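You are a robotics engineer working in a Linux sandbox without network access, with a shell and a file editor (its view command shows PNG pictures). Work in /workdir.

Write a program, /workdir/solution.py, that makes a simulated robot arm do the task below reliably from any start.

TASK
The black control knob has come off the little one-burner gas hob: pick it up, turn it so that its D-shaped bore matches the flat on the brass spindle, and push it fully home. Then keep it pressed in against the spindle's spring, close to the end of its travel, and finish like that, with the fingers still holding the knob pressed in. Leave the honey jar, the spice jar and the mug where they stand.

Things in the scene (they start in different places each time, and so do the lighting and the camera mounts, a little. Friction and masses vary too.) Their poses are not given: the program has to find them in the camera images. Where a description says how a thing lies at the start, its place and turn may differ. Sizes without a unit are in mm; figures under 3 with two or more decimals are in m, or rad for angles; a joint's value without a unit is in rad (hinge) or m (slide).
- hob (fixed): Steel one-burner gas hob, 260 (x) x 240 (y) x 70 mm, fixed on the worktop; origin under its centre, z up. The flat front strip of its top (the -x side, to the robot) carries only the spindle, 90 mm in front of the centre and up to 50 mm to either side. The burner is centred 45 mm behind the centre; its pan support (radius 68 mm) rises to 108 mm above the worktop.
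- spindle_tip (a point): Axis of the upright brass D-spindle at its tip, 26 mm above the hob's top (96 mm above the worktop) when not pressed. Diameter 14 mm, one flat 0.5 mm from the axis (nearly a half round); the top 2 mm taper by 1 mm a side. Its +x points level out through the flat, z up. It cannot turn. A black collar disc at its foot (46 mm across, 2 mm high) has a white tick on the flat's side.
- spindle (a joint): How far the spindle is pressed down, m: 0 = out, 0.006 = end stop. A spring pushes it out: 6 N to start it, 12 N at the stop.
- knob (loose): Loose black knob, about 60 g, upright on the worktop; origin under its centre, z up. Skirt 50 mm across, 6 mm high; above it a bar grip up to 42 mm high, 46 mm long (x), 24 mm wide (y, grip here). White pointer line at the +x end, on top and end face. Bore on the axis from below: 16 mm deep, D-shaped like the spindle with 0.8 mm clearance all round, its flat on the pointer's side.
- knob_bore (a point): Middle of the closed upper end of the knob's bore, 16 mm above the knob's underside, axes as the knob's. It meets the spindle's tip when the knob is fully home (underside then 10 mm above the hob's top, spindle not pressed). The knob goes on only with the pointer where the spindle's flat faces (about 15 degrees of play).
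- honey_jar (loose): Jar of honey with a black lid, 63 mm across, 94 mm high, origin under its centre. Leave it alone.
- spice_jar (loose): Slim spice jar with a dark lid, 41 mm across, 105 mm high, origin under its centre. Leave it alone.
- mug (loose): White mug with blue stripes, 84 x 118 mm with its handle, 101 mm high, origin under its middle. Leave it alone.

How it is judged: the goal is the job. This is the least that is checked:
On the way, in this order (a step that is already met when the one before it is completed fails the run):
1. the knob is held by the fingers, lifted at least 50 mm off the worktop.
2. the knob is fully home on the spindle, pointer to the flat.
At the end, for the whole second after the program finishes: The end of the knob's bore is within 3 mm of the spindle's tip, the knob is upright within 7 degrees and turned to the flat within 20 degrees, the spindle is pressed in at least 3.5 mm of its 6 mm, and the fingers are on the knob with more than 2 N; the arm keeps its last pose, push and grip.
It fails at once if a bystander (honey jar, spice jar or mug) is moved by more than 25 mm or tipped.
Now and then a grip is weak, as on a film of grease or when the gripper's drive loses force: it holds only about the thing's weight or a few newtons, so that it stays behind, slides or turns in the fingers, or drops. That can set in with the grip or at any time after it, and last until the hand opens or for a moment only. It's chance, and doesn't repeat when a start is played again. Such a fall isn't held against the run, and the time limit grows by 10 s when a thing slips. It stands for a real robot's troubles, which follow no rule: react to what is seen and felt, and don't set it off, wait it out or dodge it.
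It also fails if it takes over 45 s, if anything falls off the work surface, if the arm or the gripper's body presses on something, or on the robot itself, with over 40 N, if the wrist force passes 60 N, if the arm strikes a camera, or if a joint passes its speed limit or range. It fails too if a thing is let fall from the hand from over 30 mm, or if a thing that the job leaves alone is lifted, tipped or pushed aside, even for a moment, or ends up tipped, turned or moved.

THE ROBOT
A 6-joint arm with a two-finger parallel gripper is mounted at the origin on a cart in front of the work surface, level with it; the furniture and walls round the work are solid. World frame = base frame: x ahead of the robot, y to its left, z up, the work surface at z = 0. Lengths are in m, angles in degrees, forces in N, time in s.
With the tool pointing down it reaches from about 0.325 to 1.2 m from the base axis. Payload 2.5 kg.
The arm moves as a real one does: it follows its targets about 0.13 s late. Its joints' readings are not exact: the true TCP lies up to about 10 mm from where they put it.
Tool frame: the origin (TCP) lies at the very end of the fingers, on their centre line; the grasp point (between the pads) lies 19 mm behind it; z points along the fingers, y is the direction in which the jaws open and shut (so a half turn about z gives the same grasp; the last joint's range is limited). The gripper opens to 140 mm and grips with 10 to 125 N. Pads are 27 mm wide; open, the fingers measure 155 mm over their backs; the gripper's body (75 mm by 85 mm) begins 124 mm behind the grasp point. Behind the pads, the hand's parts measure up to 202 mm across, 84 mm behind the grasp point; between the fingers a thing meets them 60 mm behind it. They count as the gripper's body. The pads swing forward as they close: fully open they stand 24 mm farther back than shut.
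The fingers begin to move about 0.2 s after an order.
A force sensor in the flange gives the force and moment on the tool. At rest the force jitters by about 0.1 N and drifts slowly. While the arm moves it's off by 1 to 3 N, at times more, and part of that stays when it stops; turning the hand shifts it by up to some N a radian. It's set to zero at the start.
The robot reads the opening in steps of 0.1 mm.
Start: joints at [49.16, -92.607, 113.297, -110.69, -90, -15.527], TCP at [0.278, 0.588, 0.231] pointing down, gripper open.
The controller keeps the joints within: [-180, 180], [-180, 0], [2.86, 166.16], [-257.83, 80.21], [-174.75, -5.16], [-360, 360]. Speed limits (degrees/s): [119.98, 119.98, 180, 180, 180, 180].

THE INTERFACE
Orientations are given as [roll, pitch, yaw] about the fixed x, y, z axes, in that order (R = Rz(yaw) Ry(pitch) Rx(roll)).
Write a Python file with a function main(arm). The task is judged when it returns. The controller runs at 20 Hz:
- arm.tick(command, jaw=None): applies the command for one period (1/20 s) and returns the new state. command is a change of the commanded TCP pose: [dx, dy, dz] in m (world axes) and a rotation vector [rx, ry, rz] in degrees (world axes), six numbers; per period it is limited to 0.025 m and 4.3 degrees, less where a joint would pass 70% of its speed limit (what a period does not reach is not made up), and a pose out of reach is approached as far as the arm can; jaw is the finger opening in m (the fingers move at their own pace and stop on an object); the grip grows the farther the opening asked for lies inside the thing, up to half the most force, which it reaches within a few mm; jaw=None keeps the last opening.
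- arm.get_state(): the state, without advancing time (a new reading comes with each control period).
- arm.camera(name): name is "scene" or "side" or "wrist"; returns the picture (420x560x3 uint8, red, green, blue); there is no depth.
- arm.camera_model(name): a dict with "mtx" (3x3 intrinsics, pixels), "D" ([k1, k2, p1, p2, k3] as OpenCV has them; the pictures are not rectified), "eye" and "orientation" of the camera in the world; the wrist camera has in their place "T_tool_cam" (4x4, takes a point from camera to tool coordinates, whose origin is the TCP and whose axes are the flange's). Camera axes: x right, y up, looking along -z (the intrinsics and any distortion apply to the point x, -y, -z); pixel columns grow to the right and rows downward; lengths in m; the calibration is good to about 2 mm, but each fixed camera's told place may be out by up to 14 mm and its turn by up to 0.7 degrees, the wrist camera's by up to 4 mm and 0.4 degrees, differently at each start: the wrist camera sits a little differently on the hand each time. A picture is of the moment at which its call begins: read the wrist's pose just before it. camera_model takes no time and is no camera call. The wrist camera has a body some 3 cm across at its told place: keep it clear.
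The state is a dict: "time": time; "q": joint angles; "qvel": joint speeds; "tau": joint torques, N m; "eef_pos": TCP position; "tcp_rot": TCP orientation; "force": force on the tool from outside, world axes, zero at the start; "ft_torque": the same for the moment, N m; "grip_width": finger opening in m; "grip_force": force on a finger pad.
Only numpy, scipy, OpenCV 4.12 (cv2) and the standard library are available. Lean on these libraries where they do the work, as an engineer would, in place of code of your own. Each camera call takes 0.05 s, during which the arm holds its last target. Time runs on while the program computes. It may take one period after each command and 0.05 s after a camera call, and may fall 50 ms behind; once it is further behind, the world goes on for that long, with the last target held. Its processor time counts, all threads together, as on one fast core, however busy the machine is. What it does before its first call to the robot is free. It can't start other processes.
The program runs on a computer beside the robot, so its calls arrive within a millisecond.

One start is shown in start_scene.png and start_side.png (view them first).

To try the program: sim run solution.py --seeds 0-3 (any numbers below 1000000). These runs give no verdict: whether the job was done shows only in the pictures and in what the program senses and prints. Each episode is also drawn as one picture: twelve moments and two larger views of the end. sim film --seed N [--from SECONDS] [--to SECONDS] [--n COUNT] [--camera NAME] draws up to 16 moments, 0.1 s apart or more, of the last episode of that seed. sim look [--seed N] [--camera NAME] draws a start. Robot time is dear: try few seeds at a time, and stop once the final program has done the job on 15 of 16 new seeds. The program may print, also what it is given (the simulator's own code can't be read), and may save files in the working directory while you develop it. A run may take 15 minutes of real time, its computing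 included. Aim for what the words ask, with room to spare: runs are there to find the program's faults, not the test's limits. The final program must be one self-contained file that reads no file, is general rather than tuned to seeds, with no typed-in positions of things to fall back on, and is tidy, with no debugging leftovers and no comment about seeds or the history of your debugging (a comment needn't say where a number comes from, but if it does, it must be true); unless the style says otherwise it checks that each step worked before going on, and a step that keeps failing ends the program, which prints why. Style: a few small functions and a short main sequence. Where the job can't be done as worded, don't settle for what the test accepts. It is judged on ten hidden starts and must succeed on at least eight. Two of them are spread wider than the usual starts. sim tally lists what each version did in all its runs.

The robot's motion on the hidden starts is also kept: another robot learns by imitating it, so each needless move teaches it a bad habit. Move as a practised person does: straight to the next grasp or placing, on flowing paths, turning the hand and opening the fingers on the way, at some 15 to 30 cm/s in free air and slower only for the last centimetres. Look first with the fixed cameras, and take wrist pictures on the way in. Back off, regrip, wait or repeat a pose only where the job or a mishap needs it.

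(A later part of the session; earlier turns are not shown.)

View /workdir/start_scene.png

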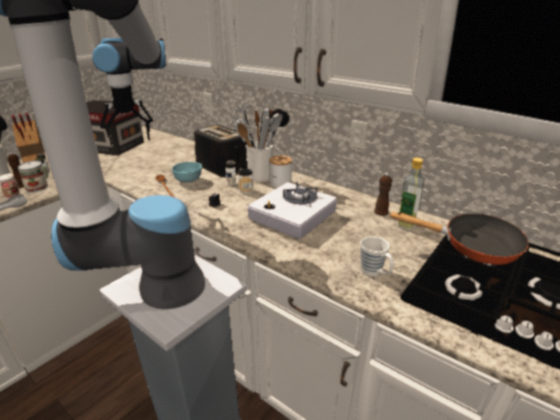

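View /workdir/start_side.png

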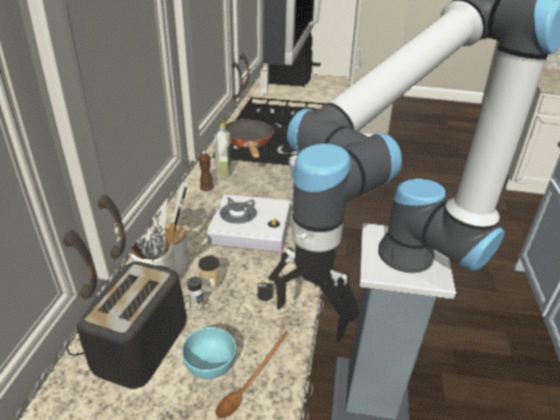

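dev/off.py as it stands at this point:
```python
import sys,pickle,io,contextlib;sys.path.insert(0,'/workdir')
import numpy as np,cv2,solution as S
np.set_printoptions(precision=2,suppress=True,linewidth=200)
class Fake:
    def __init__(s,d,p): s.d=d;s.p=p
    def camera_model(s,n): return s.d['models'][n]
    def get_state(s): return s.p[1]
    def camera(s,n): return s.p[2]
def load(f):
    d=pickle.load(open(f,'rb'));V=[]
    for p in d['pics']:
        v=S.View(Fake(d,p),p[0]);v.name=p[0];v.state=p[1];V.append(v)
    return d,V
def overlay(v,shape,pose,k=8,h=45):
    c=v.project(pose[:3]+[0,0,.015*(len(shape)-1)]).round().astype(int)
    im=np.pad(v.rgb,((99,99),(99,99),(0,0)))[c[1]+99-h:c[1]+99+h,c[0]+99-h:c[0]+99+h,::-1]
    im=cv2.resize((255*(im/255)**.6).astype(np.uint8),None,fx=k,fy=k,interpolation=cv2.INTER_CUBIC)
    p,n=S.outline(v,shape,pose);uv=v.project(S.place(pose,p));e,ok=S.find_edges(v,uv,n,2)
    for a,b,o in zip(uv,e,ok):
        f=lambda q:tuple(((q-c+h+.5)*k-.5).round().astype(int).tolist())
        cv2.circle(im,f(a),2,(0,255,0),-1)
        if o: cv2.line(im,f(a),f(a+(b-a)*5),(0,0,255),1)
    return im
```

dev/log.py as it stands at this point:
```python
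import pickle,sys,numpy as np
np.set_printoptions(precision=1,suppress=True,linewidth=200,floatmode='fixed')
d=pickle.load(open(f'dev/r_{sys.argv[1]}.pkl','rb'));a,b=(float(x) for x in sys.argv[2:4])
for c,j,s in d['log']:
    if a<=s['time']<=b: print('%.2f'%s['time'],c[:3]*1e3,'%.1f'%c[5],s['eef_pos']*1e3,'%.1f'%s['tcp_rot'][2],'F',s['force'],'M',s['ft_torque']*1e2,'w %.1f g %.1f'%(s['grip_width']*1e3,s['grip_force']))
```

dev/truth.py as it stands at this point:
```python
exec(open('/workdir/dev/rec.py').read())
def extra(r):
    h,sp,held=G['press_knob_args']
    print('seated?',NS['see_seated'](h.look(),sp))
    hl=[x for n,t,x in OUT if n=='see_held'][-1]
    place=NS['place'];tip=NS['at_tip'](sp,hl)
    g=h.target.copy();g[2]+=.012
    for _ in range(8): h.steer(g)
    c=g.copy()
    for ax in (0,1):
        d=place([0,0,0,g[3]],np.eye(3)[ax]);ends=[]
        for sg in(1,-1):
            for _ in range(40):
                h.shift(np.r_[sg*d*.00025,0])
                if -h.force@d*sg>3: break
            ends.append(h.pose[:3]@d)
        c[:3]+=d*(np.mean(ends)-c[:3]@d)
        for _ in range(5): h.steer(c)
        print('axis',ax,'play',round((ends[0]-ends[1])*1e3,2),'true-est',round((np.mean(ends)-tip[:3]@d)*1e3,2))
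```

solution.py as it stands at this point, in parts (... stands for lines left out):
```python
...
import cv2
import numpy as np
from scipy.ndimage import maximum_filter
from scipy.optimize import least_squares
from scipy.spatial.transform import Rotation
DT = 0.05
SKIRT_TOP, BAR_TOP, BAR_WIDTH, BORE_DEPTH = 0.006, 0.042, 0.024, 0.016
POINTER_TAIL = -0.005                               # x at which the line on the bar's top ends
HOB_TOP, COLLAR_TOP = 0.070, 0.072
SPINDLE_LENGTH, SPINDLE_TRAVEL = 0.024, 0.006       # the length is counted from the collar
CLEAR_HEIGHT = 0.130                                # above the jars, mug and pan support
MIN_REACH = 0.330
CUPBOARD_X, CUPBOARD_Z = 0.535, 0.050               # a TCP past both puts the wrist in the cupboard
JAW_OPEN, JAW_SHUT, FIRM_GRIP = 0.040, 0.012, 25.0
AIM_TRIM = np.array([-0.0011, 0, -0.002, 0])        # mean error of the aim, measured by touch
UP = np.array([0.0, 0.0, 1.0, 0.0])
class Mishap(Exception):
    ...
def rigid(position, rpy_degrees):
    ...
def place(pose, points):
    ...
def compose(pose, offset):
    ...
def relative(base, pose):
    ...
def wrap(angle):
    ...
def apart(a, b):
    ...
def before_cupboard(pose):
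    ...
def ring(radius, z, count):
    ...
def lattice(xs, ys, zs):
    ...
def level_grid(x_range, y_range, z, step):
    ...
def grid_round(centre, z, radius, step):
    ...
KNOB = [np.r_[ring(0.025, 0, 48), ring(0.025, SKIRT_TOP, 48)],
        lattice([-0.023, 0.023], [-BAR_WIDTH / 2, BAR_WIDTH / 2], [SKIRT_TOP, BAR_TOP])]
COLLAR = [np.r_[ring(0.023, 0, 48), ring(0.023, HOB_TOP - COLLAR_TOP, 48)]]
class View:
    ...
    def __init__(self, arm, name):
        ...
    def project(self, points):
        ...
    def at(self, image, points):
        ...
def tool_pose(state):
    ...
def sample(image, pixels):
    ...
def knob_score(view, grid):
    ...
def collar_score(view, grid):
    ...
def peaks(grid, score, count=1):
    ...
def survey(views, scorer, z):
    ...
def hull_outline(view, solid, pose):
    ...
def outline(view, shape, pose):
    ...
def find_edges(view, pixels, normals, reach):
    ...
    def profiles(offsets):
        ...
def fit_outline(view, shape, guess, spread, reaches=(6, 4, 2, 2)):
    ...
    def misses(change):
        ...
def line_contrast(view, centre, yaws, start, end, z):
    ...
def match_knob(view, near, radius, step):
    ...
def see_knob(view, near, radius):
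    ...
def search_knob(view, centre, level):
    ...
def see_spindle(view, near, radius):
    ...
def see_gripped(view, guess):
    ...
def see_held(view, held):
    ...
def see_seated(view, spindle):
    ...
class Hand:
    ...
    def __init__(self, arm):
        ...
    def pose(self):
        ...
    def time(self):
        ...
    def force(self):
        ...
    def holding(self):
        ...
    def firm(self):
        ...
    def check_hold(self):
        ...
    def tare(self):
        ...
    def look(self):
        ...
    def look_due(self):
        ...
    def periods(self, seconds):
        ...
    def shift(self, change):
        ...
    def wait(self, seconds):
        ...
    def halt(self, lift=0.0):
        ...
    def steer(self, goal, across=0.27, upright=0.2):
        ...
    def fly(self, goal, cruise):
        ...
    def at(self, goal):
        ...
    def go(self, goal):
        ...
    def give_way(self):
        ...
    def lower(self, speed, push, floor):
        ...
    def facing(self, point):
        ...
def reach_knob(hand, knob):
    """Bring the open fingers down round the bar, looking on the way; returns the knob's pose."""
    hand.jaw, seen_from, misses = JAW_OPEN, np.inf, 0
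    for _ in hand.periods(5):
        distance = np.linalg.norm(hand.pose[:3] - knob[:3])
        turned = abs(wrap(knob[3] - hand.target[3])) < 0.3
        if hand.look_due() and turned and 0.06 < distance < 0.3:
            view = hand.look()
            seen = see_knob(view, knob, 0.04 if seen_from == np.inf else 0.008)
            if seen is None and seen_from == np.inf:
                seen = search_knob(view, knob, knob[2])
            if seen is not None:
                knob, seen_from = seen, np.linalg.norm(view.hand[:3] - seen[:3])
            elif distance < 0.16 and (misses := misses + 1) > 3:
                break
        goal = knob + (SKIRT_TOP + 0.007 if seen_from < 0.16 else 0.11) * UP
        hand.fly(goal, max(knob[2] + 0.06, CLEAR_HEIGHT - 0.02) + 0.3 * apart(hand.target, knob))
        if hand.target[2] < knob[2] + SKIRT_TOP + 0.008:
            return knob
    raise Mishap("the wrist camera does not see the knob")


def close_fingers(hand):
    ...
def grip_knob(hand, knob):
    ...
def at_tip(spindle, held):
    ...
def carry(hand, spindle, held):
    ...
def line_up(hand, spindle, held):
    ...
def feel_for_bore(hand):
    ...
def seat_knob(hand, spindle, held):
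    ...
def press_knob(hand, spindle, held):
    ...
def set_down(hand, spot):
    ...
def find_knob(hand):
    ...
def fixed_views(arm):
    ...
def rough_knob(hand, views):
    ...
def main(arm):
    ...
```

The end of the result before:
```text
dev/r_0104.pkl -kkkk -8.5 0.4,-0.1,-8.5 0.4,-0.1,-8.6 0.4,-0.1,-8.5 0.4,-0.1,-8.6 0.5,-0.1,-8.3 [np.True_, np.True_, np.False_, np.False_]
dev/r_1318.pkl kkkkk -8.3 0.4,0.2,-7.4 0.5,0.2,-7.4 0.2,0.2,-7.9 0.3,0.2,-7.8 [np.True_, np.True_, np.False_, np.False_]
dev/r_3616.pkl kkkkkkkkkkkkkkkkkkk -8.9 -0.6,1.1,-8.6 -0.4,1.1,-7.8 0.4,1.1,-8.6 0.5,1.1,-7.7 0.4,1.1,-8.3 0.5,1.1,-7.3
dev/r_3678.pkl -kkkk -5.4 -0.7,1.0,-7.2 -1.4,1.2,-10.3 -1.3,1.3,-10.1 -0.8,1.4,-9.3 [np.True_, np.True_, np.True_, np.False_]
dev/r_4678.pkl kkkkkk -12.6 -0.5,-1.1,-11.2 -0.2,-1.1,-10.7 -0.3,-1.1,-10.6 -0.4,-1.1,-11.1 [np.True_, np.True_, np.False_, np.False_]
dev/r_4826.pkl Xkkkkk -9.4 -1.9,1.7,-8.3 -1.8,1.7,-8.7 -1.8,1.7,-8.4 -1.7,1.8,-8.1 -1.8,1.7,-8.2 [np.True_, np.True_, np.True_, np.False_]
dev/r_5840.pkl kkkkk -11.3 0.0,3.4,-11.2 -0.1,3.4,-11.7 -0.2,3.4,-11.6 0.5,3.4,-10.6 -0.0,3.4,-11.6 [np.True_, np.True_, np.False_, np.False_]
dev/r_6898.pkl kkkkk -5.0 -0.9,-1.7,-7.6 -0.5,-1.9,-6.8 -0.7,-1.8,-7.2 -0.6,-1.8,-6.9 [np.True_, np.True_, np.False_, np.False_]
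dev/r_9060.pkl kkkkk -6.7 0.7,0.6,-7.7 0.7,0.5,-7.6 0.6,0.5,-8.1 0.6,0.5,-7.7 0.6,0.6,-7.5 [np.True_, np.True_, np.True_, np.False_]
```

```bash
cd /workdir; python3 - <<'E'
import sys;sys.path.insert(0,'dev')
from off import *
d,V=load('dev/r_4826.pkl');print(S.search_knob(V[2],np.array([.48,.2,0,0]),0)*[1e3,1e3,1e3,57.3])
E
sim run dev/rec.py --seeds 46,100-104 2>&1 | grep -v -e drawn -e None -e printed
```

```text
[426.58 234.82  -8.63  16.47]
seed 46: ran (11.45 s)
  peaks (forces smoothed over 0.04 s; joint_speed as a share of its limit): {'wrist_N': 20.5, 'joint_speed': 0.41}
    Done: the knob is home and pressed in with 11.5 N.
    depth 22.6 mm F [-0.8  0.4 11.5] grip 65 t 10.2
    0.10 rough_knob 390.0 306.0 0.0 9.1
    2.10 reach_knob 409.5 360.9 2.9 31.6
    3.15 grip_knob -0.3 0.0 -9.1 0.0
    6.15 carry 440.0 -232.5 78.2 -13.5 | 0.5 1.3 -7.6 0.0
    looks -kkkkhhshshs
    tag 3616
seed 100: ran (9.65 s)
  peaks (forces smoothed over 0.04 s; joint_speed as a share of its limit): {'wrist_N': 20.75, 'joint_speed': 0.37}
    Done: the knob is home and pressed in with 10.9 N.
    depth 23.6 mm F [-0.8  0.4 10.9] grip 62 t 8.3
    0.10 rough_knob 468.0 216.0 0.0 14.4
    2.75 reach_knob 461.8 211.2 1.6 15.0
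    3.70 grip_knob -0.3 0.1 -10.3 0.0
    6.00 carry 479.1 -74.1 78.3 -20.0 | 0.5 0.7 -8.4 0.0
    looks kk-kkhh-h-hshs
    tag 4948
seed 101: ran (10.05 s, 0.05 s of it while the program computed)
  peaks (forces smoothed over 0.04 s; joint_speed as a share of its limit): {'wrist_N': 19.74, 'joint_speed': 0.39}
    Done: the knob is home and pressed in with 11.2 N.
    depth 19.7 mm F [-0.5  0.8 11.2] grip 62 t 8.8
    0.10 rough_knob 528.0 222.0 0.0 21.7
    3.05 reach_knob 542.5 229.2 6.3 24.7
    4.35 grip_knob -0.3 0.1 -6.0 0.0
    6.35 carry 475.6 -95.1 78.6 -26.0 | -0.1 0.0 -8.3 0.0
    looks kkkkkhhshshs
    tag 3953
seed 102: ran (9.3 s)
  peaks (forces smoothed over 0.04 s; joint_speed as a share of its limit): {'wrist_N': 21.92, 'joint_speed': 0.41}
    Done: the knob is home and pressed in with 11.2 N.
    depth 21.2 mm F [-1.   0.9 11.2] grip 62 t 8.0
    0.10 rough_knob 498.0 258.0 0.0 21.1
    2.65 reach_knob 509.0 263.4 -0.0 18.2
    3.45 grip_knob -0.3 0.0 -12.2 0.0
    5.70 carry 480.8 -117.4 73.8 -25.0 | 0.7 0.9 -12.5 0.0
    looks kkkkkhhshshs
    tag 7536
seed 103: ran (9.9 s)
  peaks (forces smoothed over 0.04 s; joint_speed as a share of its limit): {'wrist_N': 19.69, 'joint_speed': 0.41}
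    Done: the knob is home and pressed in with 11.0 N.
    depth 22.4 mm F [ 0.5 -0.  11. ] grip 62 t 8.6
    0.10 rough_knob 408.0 300.0 0.0 11.7
    2.40 reach_knob 418.2 301.0 2.8 29.7
    3.40 grip_knob -0.3 0.1 -9.3 0.0
    6.15 carry 422.6 -215.1 78.2 -12.5 | 0.0 -1.4 -10.2 0.0
    looks kkkkkhhshshs
    tag 7050
seed 104: ran (9.65 s)
  peaks (forces smoothed over 0.04 s; joint_speed as a share of its limit): {'wrist_N': 19.95, 'joint_speed': 0.4}
    Done: the knob is home and pressed in with 10.7 N.
    depth 22.1 mm F [ 1.   0.  10.7] grip 63 t 8.3
    0.10 rough_knob 492.0 372.0 0.0 32.1
    2.30 reach_knob 509.9 384.4 4.6 30.4
    3.40 grip_knob -0.3 0.0 -8.2 0.0
    5.90 carry 464.9 -75.0 79.1 -32.6 | 0.3 1.2 -8.1 0.0
    looks kkkkkhhshshs
    tag 3344
6 run
```

```bash
cd /workdir; python3 dev/log.py 3616 6.1 10.3; ls -t pics | head -3; cp pics/$(ls -t pics | grep _101 | head -1) dev/show.png
```

View /workdir/dev/show.png

```text
6.10 [ 0.2 -0.9  0.0] 0.0 [ 409.0 -191.2  139.1] -15.4 F [ 1.7 -0.9 -1.1] M [-25.6  -4.1   2.1] w 23.5 g 15.0
6.20 [ 1.7 -2.7 -2.8] 0.9 [ 409.8 -195.7  139.0] -15.4 F [ 1.5  0.7 -0.0] M [-3.7  4.6  0.5] w 23.5 g 15.0
6.25 [ 3.2 -4.5 -4.8] 0.5 [ 410.5 -197.2  138.2] -15.1 F [0.8 1.9 0.5] M [ 7.5 11.7  0.5] w 23.5 g 15.0
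6.30 [ 4.8 -6.3 -3.2] 0.2 [ 412.2 -199.9  136.0] -14.6 F [ 1.1  1.1 -0.3] M [11.7 14.6  2.0] w 23.5 g 15.0
6.35 [ 5.8 -7.3 -2.8] 0.1 [ 415.1 -203.9  132.8] -14.2 F [ 0.7  0.8 -0.6] M [11.8 14.9  1.1] w 23.5 g 15.0
6.40 [ 4.8 -6.1 -2.8] 0.1 [ 419.2 -209.3  129.6] -13.9 F [ 0.4 -0.0 -0.7] M [2.3 5.8 1.6] w 23.5 g 15.0
6.45 [ 3.8 -4.7 -2.6] 0.0 [ 423.9 -215.4  126.7] -13.7 F [ 1.6 -0.4 -0.8] M [-8.1 -1.3  0.8] w 23.5 g 15.0
6.50 [ 2.3 -2.9 -2.2] 0.0 [ 428.4 -221.2  123.9] -13.6 F [ 2.0 -0.7 -1.4] M [-17.6  -9.1   1.8] w 23.5 g 15.0
6.55 [ 0.8 -1.0 -1.6] 0.0 [ 432.2 -225.9  121.3] -13.6 F [ 2.7 -0.7 -1.1] M [-22.4 -13.5   1.9] w 23.5 g 15.0
6.60 [ 0.4 -0.5 -1.0] 0.0 [ 434.7 -229.2  119.0] -13.5 F [ 2.5 -0.3 -1.0] M [-20.5 -11.0   2.0] w 23.5 g 15.0
6.65 [ 0.2 -0.2 -0.6] 0.0 [ 436.2 -231.1  117.1] -13.5 F [ 2.1 -0.3 -1.5] M [-14.6  -6.4   1.9] w 23.5 g 15.0
6.70 [ 0.1 -0.1 -0.3] 0.0 [ 437.0 -232.1  115.8] -13.5 F [ 2.0  0.1 -1.2] M [-10.4  -5.3   1.1] w 23.5 g 15.0
6.75 [-0.0  0.0 -1.5] 0.0 [ 437.5 -232.7  115.0] -13.5 F [ 2.0  0.5 -0.7] M [-7.3 -0.2  2.5] w 23.5 g 15.0
6.80 [-0.0  0.0 -1.5] 0.0 [ 437.8 -233.0  114.1] -13.5 F [ 2.0  0.7 -0.2] M [-6.2 -0.8  2.1] w 23.5 g 15.0
6.85 [-0.0  0.0 -1.5] 0.0 [ 437.9 -233.1  113.0] -13.5 F [ 1.7  0.6 -0.6] M [-5.8 -2.0  1.2] w 23.5 g 15.0
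6.90 [-0.0  0.0 -1.5] 0.0 [ 437.9 -233.2  111.6] -13.5 F [ 2.1  0.6 -0.4] M [-4.9  0.9  0.2] w 23.5 g 15.0
6.95 [-0.0  0.0 -1.5] 0.0 [ 437.9 -233.2  110.2] -13.5 F [ 1.4  0.6 -0.9] M [-5.6 -1.1  1.5] w 23.5 g 15.0
7.00 [-0.0  0.0 -1.5] 0.0 [ 437.9 -233.2  108.7] -13.5 F [ 1.7  0.3 -0.2] M [-4.0  0.6  0.4] w 23.5 g 15.0
7.05 [-0.0  0.0 -1.5] 0.0 [ 437.9 -233.2  107.2] -13.5 F [ 1.5  0.5 -0.7] M [-5.5 -1.2  1.2] w 23.5 g 15.0
7.10 [-0.0  0.0 -1.5] 0.0 [ 437.9 -233.2  105.7] -13.5 F [ 1.3  0.3 -0.2] M [-4.9  0.7  2.0] w 23.5 g 15.0
7.15 [-0.0  0.0 -1.5] 0.0 [ 437.9 -233.2  104.2] -13.5 F [ 1.8  0.1 -0.6] M [-4.1  0.3  2.3] w 23.5 g 15.0
7.20 [-0.0  0.0 -1.5] 0.0 [ 437.9 -233.2  102.7] -13.5 F [ 1.9  0.2 -0.4] M [-6.1  0.4  0.5] w 23.5 g 15.0
7.25 [-0.0  0.0 -1.5] 0.0 [ 437.9 -233.2  101.2] -13.5 F [ 1.7  0.2 -0.3] M [-5.7 -0.4  1.3] w 23.5 g 15.0
7.30 [-0.0  0.0 -1.5] 0.0 [ 437.9 -233.2   99.7] -13.5 F [ 1.6  0.2 -0.0] M [-4.8 -0.3  1.4] w 23.5 g 15.0
7.35 [-0.0  0.0 -1.5] 0.0 [ 437.9 -233.2   98.2] -13.5 F [1.7 0.3 0.0] M [-5.3  1.0  1.8] w 23.5 g 15.0
7.40 [-0.0  0.0 -1.5] 0.0 [ 437.9 -233.2   96.7] -13.5 F [ 1.9  0.4 -0.0] M [-5.4 -0.9  1.2] w 23.5 g 15.0
7.45 [-0.0  0.0 -1.5] 0.0 [ 437.9 -233.2   95.2] -13.5 F [1.8 0.6 0.1] M [-5.7 -0.2  0.7] w 23.5 g 15.0
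7.50 [-0.0  0.0 -1.5] 0.0 [ 437.9 -233.2   93.7] -13.5 F [ 1.6  0.3 -0.1] M [-6.3 -0.5  1.9] w 23.5 g 15.0
7.55 [-0.0  0.0 -1.5] 0.0 [ 437.9 -233.2   92.2] -13.5 F [1.7 0.3 0.7] M [-3.1  2.2  0.7] w 23.5 g 15.1
7.60 [-0.0  0.0 -1.5] 0.0 [ 438.1 -233.3   90.9] -13.5 F [1.0 1.2 6.0] M [33.7 33.4  0.6] w 23.7 g 15.9
7.65 [-0.0  0.0 -0.3] 0.0 [ 438.2 -233.4   89.6] -13.5 F [0.8 1.6 7.5] M [46.3 34.4  0.6] w 23.7 g 15.5
7.70 [-0.0  0.0 -0.3] 0.0 [ 438.2 -233.5   88.5] -13.5 F [0.5 1.5 8.4] M [49.5 35.9  1.9] w 23.7 g 15.3
7.75 [-0.0  0.0 -0.3] 0.0 [ 438.2 -233.5   87.8] -13.5 F [0.7 1.8 9.1] M [57.7 36.8  1.3] w 23.7 g 15.3
7.80 [-0.0  0.0 -0.3] 0.0 [ 438.2 -233.5   87.4] -13.5 F [0.6 1.7 9.8] M [61.1 35.6  1.3] w 23.7 g 15.2
7.85 [-0.0  0.0 -0.3] 0.0 [ 438.3 -233.5   87.0] -13.5 F [ 0.7  1.8 10.2] M [60.5 35.8 -1.3] w 23.7 g 15.1
7.90 [-0.0  0.0 -0.3] 0.0 [ 438.3 -233.5   86.8] -13.5 F [ 0.6  1.6 10.3] M [55.9 34.0 -0.7] w 23.7 g 15.0
7.95 [-0.0  0.0 -0.3] 0.0 [ 438.3 -233.5   86.5] -13.5 F [ 1.0  1.4 10.6] M [51.6 32.2  0.2] w 23.7 g 15.0
8.00 [-0.0  0.0 -0.3] 0.0 [ 438.2 -233.5   86.2] -13.5 F [ 1.0  1.5 10.9] M [47.7 27.9  1.1] w 23.7 g 15.0
8.05 [-0.0  0.0 -0.3] 0.0 [ 438.2 -233.5   85.9] -13.5 F [ 1.2  1.5 11.0] M [45.7 24.7 -0.9] w 23.7 g 15.0
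8.10 [-0.0  0.0 -0.3] 0.0 [ 438.2 -233.4   85.7] -13.5 F [ 1.2  1.7 13.7] M [51.5 29.9  1.1] w 23.8 g 16.5
8.15 [0.0 0.0 1.4] 0.0 [ 438.4 -233.5   85.6] -13.5 F [ 1.2  3.1 17.3] M [106.0  30.5  -0.0] w 23.8 g 16.4
8.20 [0.0 0.0 0.0] 0.0 [ 438.3 -233.5   85.7] -13.5 F [ 2.6  1.5 10.9] M [ 35.4 -31.6  -0.1] w 23.8 g 12.7
8.25 [0.0 0.0 0.0] 0.0 [ 438.3 -233.4   86.1] -13.5 F [ 2.0  1.4 11.2] M [ 43.7 -22.1  -0.1] w 23.8 g 12.6
8.30 [0.0 0.0 0.0] 0.0 [ 438.3 -233.5   86.3] -13.5 F [ 2.6  1.5 10.9] M [ 36.0 -29.5   1.0] w 23.8 g 12.6
8.35 [0.0 0.0 0.0] 0.0 [ 438.3 -233.4   86.4] -13.5 F [ 2.8  1.2 10.6] M [ 30.1 -33.7   0.4] w 23.8 g 12.4
8.40 [0.0 0.0 0.0] 0.0 [ 438.3 -233.4   86.4] -13.5 F [ 2.8  1.2 10.3] M [ 29.0 -35.9   0.9] w 23.8 g 12.3
8.45 [0.0 0.0 0.0] 0.0 [ 438.3 -233.4   86.4] -13.5 F [ 2.9  0.7 10.4] M [ 28.4 -36.0  -0.5] w 23.8 g 12.3
8.50 [0.0 0.0 1.8] 0.0 [ 438.3 -233.5   86.5] -13.5 F [ 3.1  1.0 10.2] M [ 21.5 -40.0   1.1] w 23.8 g 13.1
8.55 [0.0 0.0 0.0] 0.0 [ 438.3 -233.4   86.9] -13.5 F [2.7 1.2 9.9] M [ 21.4 -36.4   0.2] w 23.8 g 14.4
8.60 [0.0 0.0 0.0] 0.0 [ 438.3 -233.4   87.5] -13.5 F [2.2 1.4 9.2] M [ 30.9 -26.7   0.0] w 23.7 g 14.7
8.65 [0.0 0.0 0.0] 0.0 [ 438.3 -233.4   87.9] -13.5 F [2.6 1.1 9.0] M [ 24.9 -30.7   0.1] w 23.7 g 14.8
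8.70 [0.0 0.0 0.0] 0.0 [ 438.3 -233.4   88.0] -13.5 F [3.0 0.6 8.7] M [ 15.1 -40.6   0.4] w 23.7 g 14.7
8.75 [0.0 0.0 0.0] 0.0 [ 438.2 -233.4   88.0] -13.5 F [1.8 1.0 8.1] M [20.0 -4.0  1.2] w 33.5 g 4.0
8.80 [0.0 0.0 0.0] 0.0 [ 438.2 -233.3   88.0] -13.5 F [1.7 0.7 7.6] M [11.7 -6.3  1.0] w 39.7 g 3.8
8.85 [0.0 0.0 0.0] 0.0 [ 438.1 -233.3   88.0] -13.5 F [1.8 0.4 7.6] M [ 12.2 -10.0   1.4] w 39.8 g 3.8
8.90 [0.0 0.0 0.0] 0.0 [ 438.1 -233.3   88.0] -13.5 F [1.7 0.7 7.8] M [ 12.1 -10.8   1.8] w 39.8 g 3.8
8.95 [0.0 0.0 0.0] 0.0 [ 438.1 -233.3   88.0] -13.5 F [1.9 0.6 7.9] M [ 10.7 -11.0   0.4] w 39.8 g 3.8
9.00 [0.0 0.0 0.0] 0.0 [ 438.1 -233.3   88.0] -13.5 F [1.8 0.6 7.7] M [ 11.3 -11.2   2.1] w 39.8 g 3.8
9.05 [0.0 0.0 0.0] 0.0 [ 438.1 -233.3   88.0] -13.5 F [1.9 0.7 7.9] M [ 11.6 -10.7   1.7] w 39.8 g 3.8
9.10 [0.0 0.0 0.0] 0.0 [ 438.1 -233.3   88.0] -13.5 F [1.7 0.9 7.5] M [ 10.6 -10.2   1.6] w 39.8 g 3.8
9.15 [0.0 0.0 0.0] 0.0 [ 438.1 -233.3   88.0] -13.5 F [1.9 0.8 7.8] M [  9.7 -10.7   0.9] w 39.8 g 3.8
9.20 [0.0 0.0 0.0] 0.0 [ 438.1 -233.4   88.0] -13.5 F [1.3 0.3 8.6] M [-9.2  4.8  1.2] w 30.1 g 4.1
9.25 [0.0 0.0 0.0] 0.0 [ 438.2 -233.5   88.1] -13.5 F [ 1.0 -1.0  9.0] M [-39.6  24.9   2.1] w 22.1 g 64.7
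9.30 [0.0 0.0 0.0] 0.0 [ 438.2 -233.5   88.1] -13.5 F [ 1.0 -0.6  9.0] M [-27.2  19.5   2.0] w 22.1 g 64.7
9.35 [-0.0 -0.0 -0.3] 0.0 [ 438.2 -233.5   88.1] -13.5 F [ 0.9 -0.4  9.1] M [-25.6  22.3   1.4] w 22.1 g 64.7
9.40 [-0.0 -0.0 -0.3] 0.0 [ 438.2 -233.5   88.0] -13.5 F [ 1.0 -0.4  8.8] M [-21.9  24.8   2.2] w 22.1 g 64.7
9.45 [-0.0 -0.0 -0.3] 0.0 [ 438.2 -233.5   87.8] -13.5 F [ 0.9 -0.4  9.4] M [-20.6  24.2   1.4] w 22.1 g 64.7
9.50 [-0.0 -0.0 -0.3] 0.0 [ 438.1 -233.5   87.6] -13.5 F [ 1.0 -0.3  9.3] M [-20.0  24.2   0.9] w 22.1 g 64.8
9.55 [-0.0 -0.0 -0.3] 0.0 [ 438.1 -233.5   87.3] -13.5 F [ 1.2 -0.1  9.5] M [-18.5  25.0   1.9] w 22.1 g 64.8
9.60 [-0.0  0.0 -0.3] 0.0 [ 438.1 -233.5   87.1] -13.5 F [ 1.0 -0.1  9.8] M [-14.7  25.9   0.8] w 22.1 g 64.8
9.65 [-0.0  0.0 -0.3] 0.0 [ 438.1 -233.5   86.8] -13.5 F [ 1.1  0.0 10.1] M [-11.6  28.0   1.3] w 22.1 g 64.9
9.70 [-0.0  0.0 -0.3] 0.0 [ 438.2 -233.5   86.5] -13.5 F [ 1.0  0.1 10.4] M [-8.0 28.4  0.1] w 22.1 g 64.9
9.75 [-0.0  0.0 -0.3] 0.0 [ 438.2 -233.5   86.2] -13.5 F [ 0.9 -0.0 10.5] M [-4.6 30.9  1.4] w 22.1 g 65.0
9.80 [-0.0  0.0 -0.3] 0.0 [ 438.2 -233.5   85.9] -13.5 F [ 0.2  0.5 14.4] M [12.8 51.6  1.2] w 22.1 g 65.6
9.85 [0.0 0.0 1.5] 0.0 [ 438.2 -233.6   85.8] -13.5 F [-2.1  3.3 20.7] M [115.9 149.5   1.0] w 22.1 g 66.6
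9.90 [0.0 0.0 0.0] 0.0 [ 438.2 -233.5   86.0] -13.5 F [ 0.5  0.6 10.3] M [13.6 41.6  1.8] w 22.1 g 65.2
9.95 [0.0 0.0 0.0] 0.0 [ 438.1 -233.5   86.3] -13.5 F [ 0.7  0.2 10.4] M [ 6.0 37.1  1.4] w 22.1 g 65.2
10.00 [0.0 0.0 0.0] 0.0 [ 438.1 -233.5   86.5] -13.5 F [ 0.8  0.4 10.4] M [ 2.3 31.1  2.6] w 22.1 g 65.1
10.05 [0.0 0.0 0.0] 0.0 [ 438.1 -233.5   86.6] -13.5 F [ 1.0  0.1 10.2] M [-7.1 22.9  2.2] w 22.1 g 65.1
10.10 [0.0 0.0 0.0] 0.0 [ 438.1 -233.5   86.6] -13.5 F [ 0.9  0.1 10.1] M [-8.0 21.4  0.7] w 22.1 g 65.1
10.15 [0.0 0.0 0.0] 0.0 [ 438.1 -233.5   86.6] -13.5 F [ 1.4  0.2 10.3] M [-8.6 20.9  1.2] w 22.1 g 65.1
film_25_104.png
film_25_103.png
film_25_102.png
```

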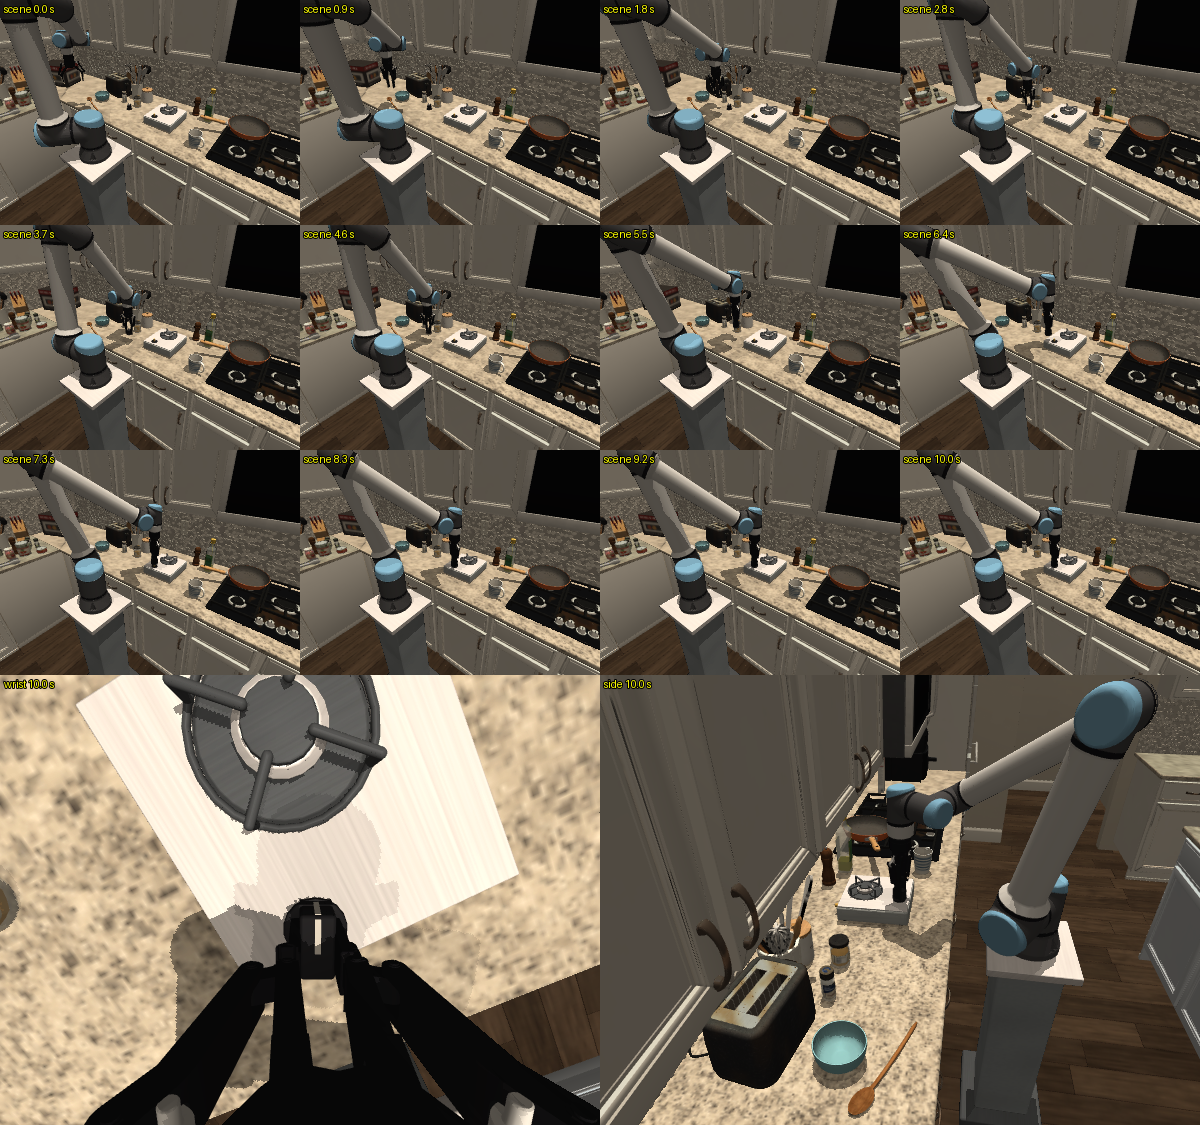

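```bash
cd /workdir; python3 - <<'E'
s=open('solution.py').read()
a='''            seen = see_knob(view, knob, 0.04 if seen_from == np.inf else 0.008)
            if seen is None and seen_from == np.inf:'''
assert a in s
s=s.replace(a,'''            seen = see_knob(view, knob, 0.04 if seen_from > 0.2 else 0.008)
            if seen is None and seen_from > 0.2:''')
open('solution.py','w').write(s)
E
mk(){ cat > dev/f_$1.py <<E
exec(open('/workdir/dev/rec.py').read())
def setup(r):
    n=[0]
    def hook(r,c,jaw):
        s=r.get_state();p=s['eef_pos']
        if jaw==.012 and n[0]<$3 and (n[0] or (s['grip_force']>20 and ($2))):
            n[0]+=1;return c,$4
        return c,jaw
    r.hook=hook
E
}
mk drop "p[2]>.13" 5 .035; mk hob "'see_spindle' in G and G['see_spindle'] is not None and np.hypot(*(p[:2]-G['see_spindle'][:2]))<.13" 5 .035; mk slide "p[2]>.10" 1 .026;  mk tip "'carry' in G and np.hypot(*(p[:2]-G['carry'][0][:2]))<.022" 5 .03
cat > dev/f_miss.py <<'E'
exec(open('/workdir/dev/rec.py').read())
NS['AIM_TRIM']+=[.0022,-.002,0,0]
E
for m in drop:105 hob:106 slide:107 tip:108 miss:109; do echo == $m; sim run dev/f_${m%:*}.py --seeds ${m#*:} 2>&1 | grep -v -e printed; done
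```

```text
== drop:105
seed 105: ran (13.65 s)
  peaks (forces smoothed over 0.04 s; joint_speed as a share of its limit): {'wrist_N': 20.7, 'joint_speed': 0.48}
    4.5 s: the knob has slipped out of the fingers; trying again.
    Done: the knob is home and pressed in with 10.7 N.
    depth 21.4 mm F [ 0.4  0.4 10.7] grip 62 t 12.3
    0.10 rough_knob 438.0 288.0 0.0 15.5
    2.45 reach_knob 454.5 287.9 1.8 34.6
    3.40 grip_knob -0.3 0.1 -10.2 0.0
    5.45 find_knob 429.0 182.2 5.4 57.0
    7.05 reach_knob 431.3 183.3 3.9 56.2
    8.20 grip_knob -0.2 0.3 -7.8 0.0
    9.90 carry 467.7 -58.8 78.4 -22.2 | -0.4 -3.1 -8.5 0.0
    10.40 line_up None
    11.30 seat_knob None
    12.35 press_knob None
    looks kkkkkhkkkhhshshs
    tag 0524
seed 105 drawn, picture: /workdir/pics/film_26_105.png
1 run
== hob:106
seed 106: ran (13.1 s)
  peaks (forces smoothed over 0.04 s; joint_speed as a share of its limit): {'wrist_N': 17.4, 'joint_speed': 0.45}
    6.0 s: the knob has slipped out of the fingers; trying again.
    Done: the knob is home and pressed in with 10.9 N.
    depth 21.7 mm F [ 0.1  0.6 10.9] grip 64 t 11.8
    0.10 rough_knob 396.0 222.0 0.0 5.2
    2.60 reach_knob 401.3 225.9 4.7 21.4
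    3.80 grip_knob -0.3 0.1 -7.1 0.0
    6.55 find_knob 467.0 -147.2 76.2 -35.3
    7.60 reach_knob 466.8 -146.9 74.9 -34.8
    8.75 grip_knob -0.3 0.0 -7.7 0.0
    9.35 carry 480.6 -202.8 79.3 -33.2 | -0.2 0.6 -8.0 0.0
    9.90 line_up None
    10.80 seat_knob None
    11.80 press_knob None
    looks kkkkkhhshs----kkkhhs
    tag 0530
seed 106 drawn, picture: /workdir/pics/film_27_106.png
1 run
== slide:107
seed 107: ran (9.4 s)
  peaks (forces smoothed over 0.04 s; joint_speed as a share of its limit): {'wrist_N': 23.92, 'joint_speed': 0.33}
    Done: the knob is home and pressed in with 11.3 N.
    depth 12.1 mm F [-0.6  0.4 11.3] grip 64 t 8.1
    0.10 rough_knob 402.0 342.0 0.0 14.2
    2.05 reach_knob 405.3 348.7 1.6 9.2
    3.00 grip_knob -0.3 -0.1 -10.4 0.0
    5.70 carry 450.9 -159.0 75.7 -5.5 | 0.3 -0.0 -19.8 0.0
    6.20 line_up None
    7.15 see_seated True
    7.15 seat_knob None
    8.10 press_knob None
    looks kkkkhhshshs
    tag 5377
seed 107 drawn, picture: /workdir/pics/film_28_107.png
1 run
== tip:108
seed 108: ran (11.55 s)
  peaks (forces smoothed over 0.04 s; joint_speed as a share of its limit): {'wrist_N': 19.94, 'joint_speed': 0.41}
    Done: the knob is home and pressed in with 10.3 N.
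    depth 1.9 mm F [-0.6 -0.4 10.3] grip 64 t 10.2
    0.10 rough_knob 450.0 282.0 0.0 16.7
    2.50 reach_knob 456.2 287.4 1.6 27.4
    3.40 grip_knob -0.3 0.1 -10.6 0.0
    5.85 carry 455.2 -151.0 76.1 -14.6 | 0.2 1.0 -11.7 0.0
    6.40 line_up None
    6.75 see_seated False
    8.15 feel_for_bore True
    8.20 see_seated False
    9.40 feel_for_bore True
    9.45 see_seated True
    9.45 seat_knob None
    10.25 press_knob None
    looks kkkkkhhshshs
    tag 5536
seed 108 drawn, picture: /workdir/pics/film_29_108.png
1 run
== miss:109
seed 109: ran (10.75 s)
  peaks (forces smoothed over 0.04 s; joint_speed as a share of its limit): {'wrist_N': 23.05, 'joint_speed': 0.4}
    Done: the knob is home and pressed in with 11.3 N.
    depth 20.8 mm F [-0.7  0.6 11.3] grip 63 t 9.4
    0.10 rough_knob 486.0 354.0 0.0 29.0
    2.35 reach_knob 501.6 338.0 4.8 11.6
    3.50 grip_knob -0.3 -0.0 -7.7 0.0
    6.00 carry 460.1 -108.2 77.9 -26.5 | -1.2 -3.3 -8.8 0.0
    6.55 line_up None
    6.95 see_seated False
    7.95 feel_for_bore True
    8.50 seat_knob None
    9.45 press_knob None
    looks kkkkkhh-hshshs
    tag 9793
seed 109 drawn, picture: /workdir/pics/film_30_109.png
1 run
```

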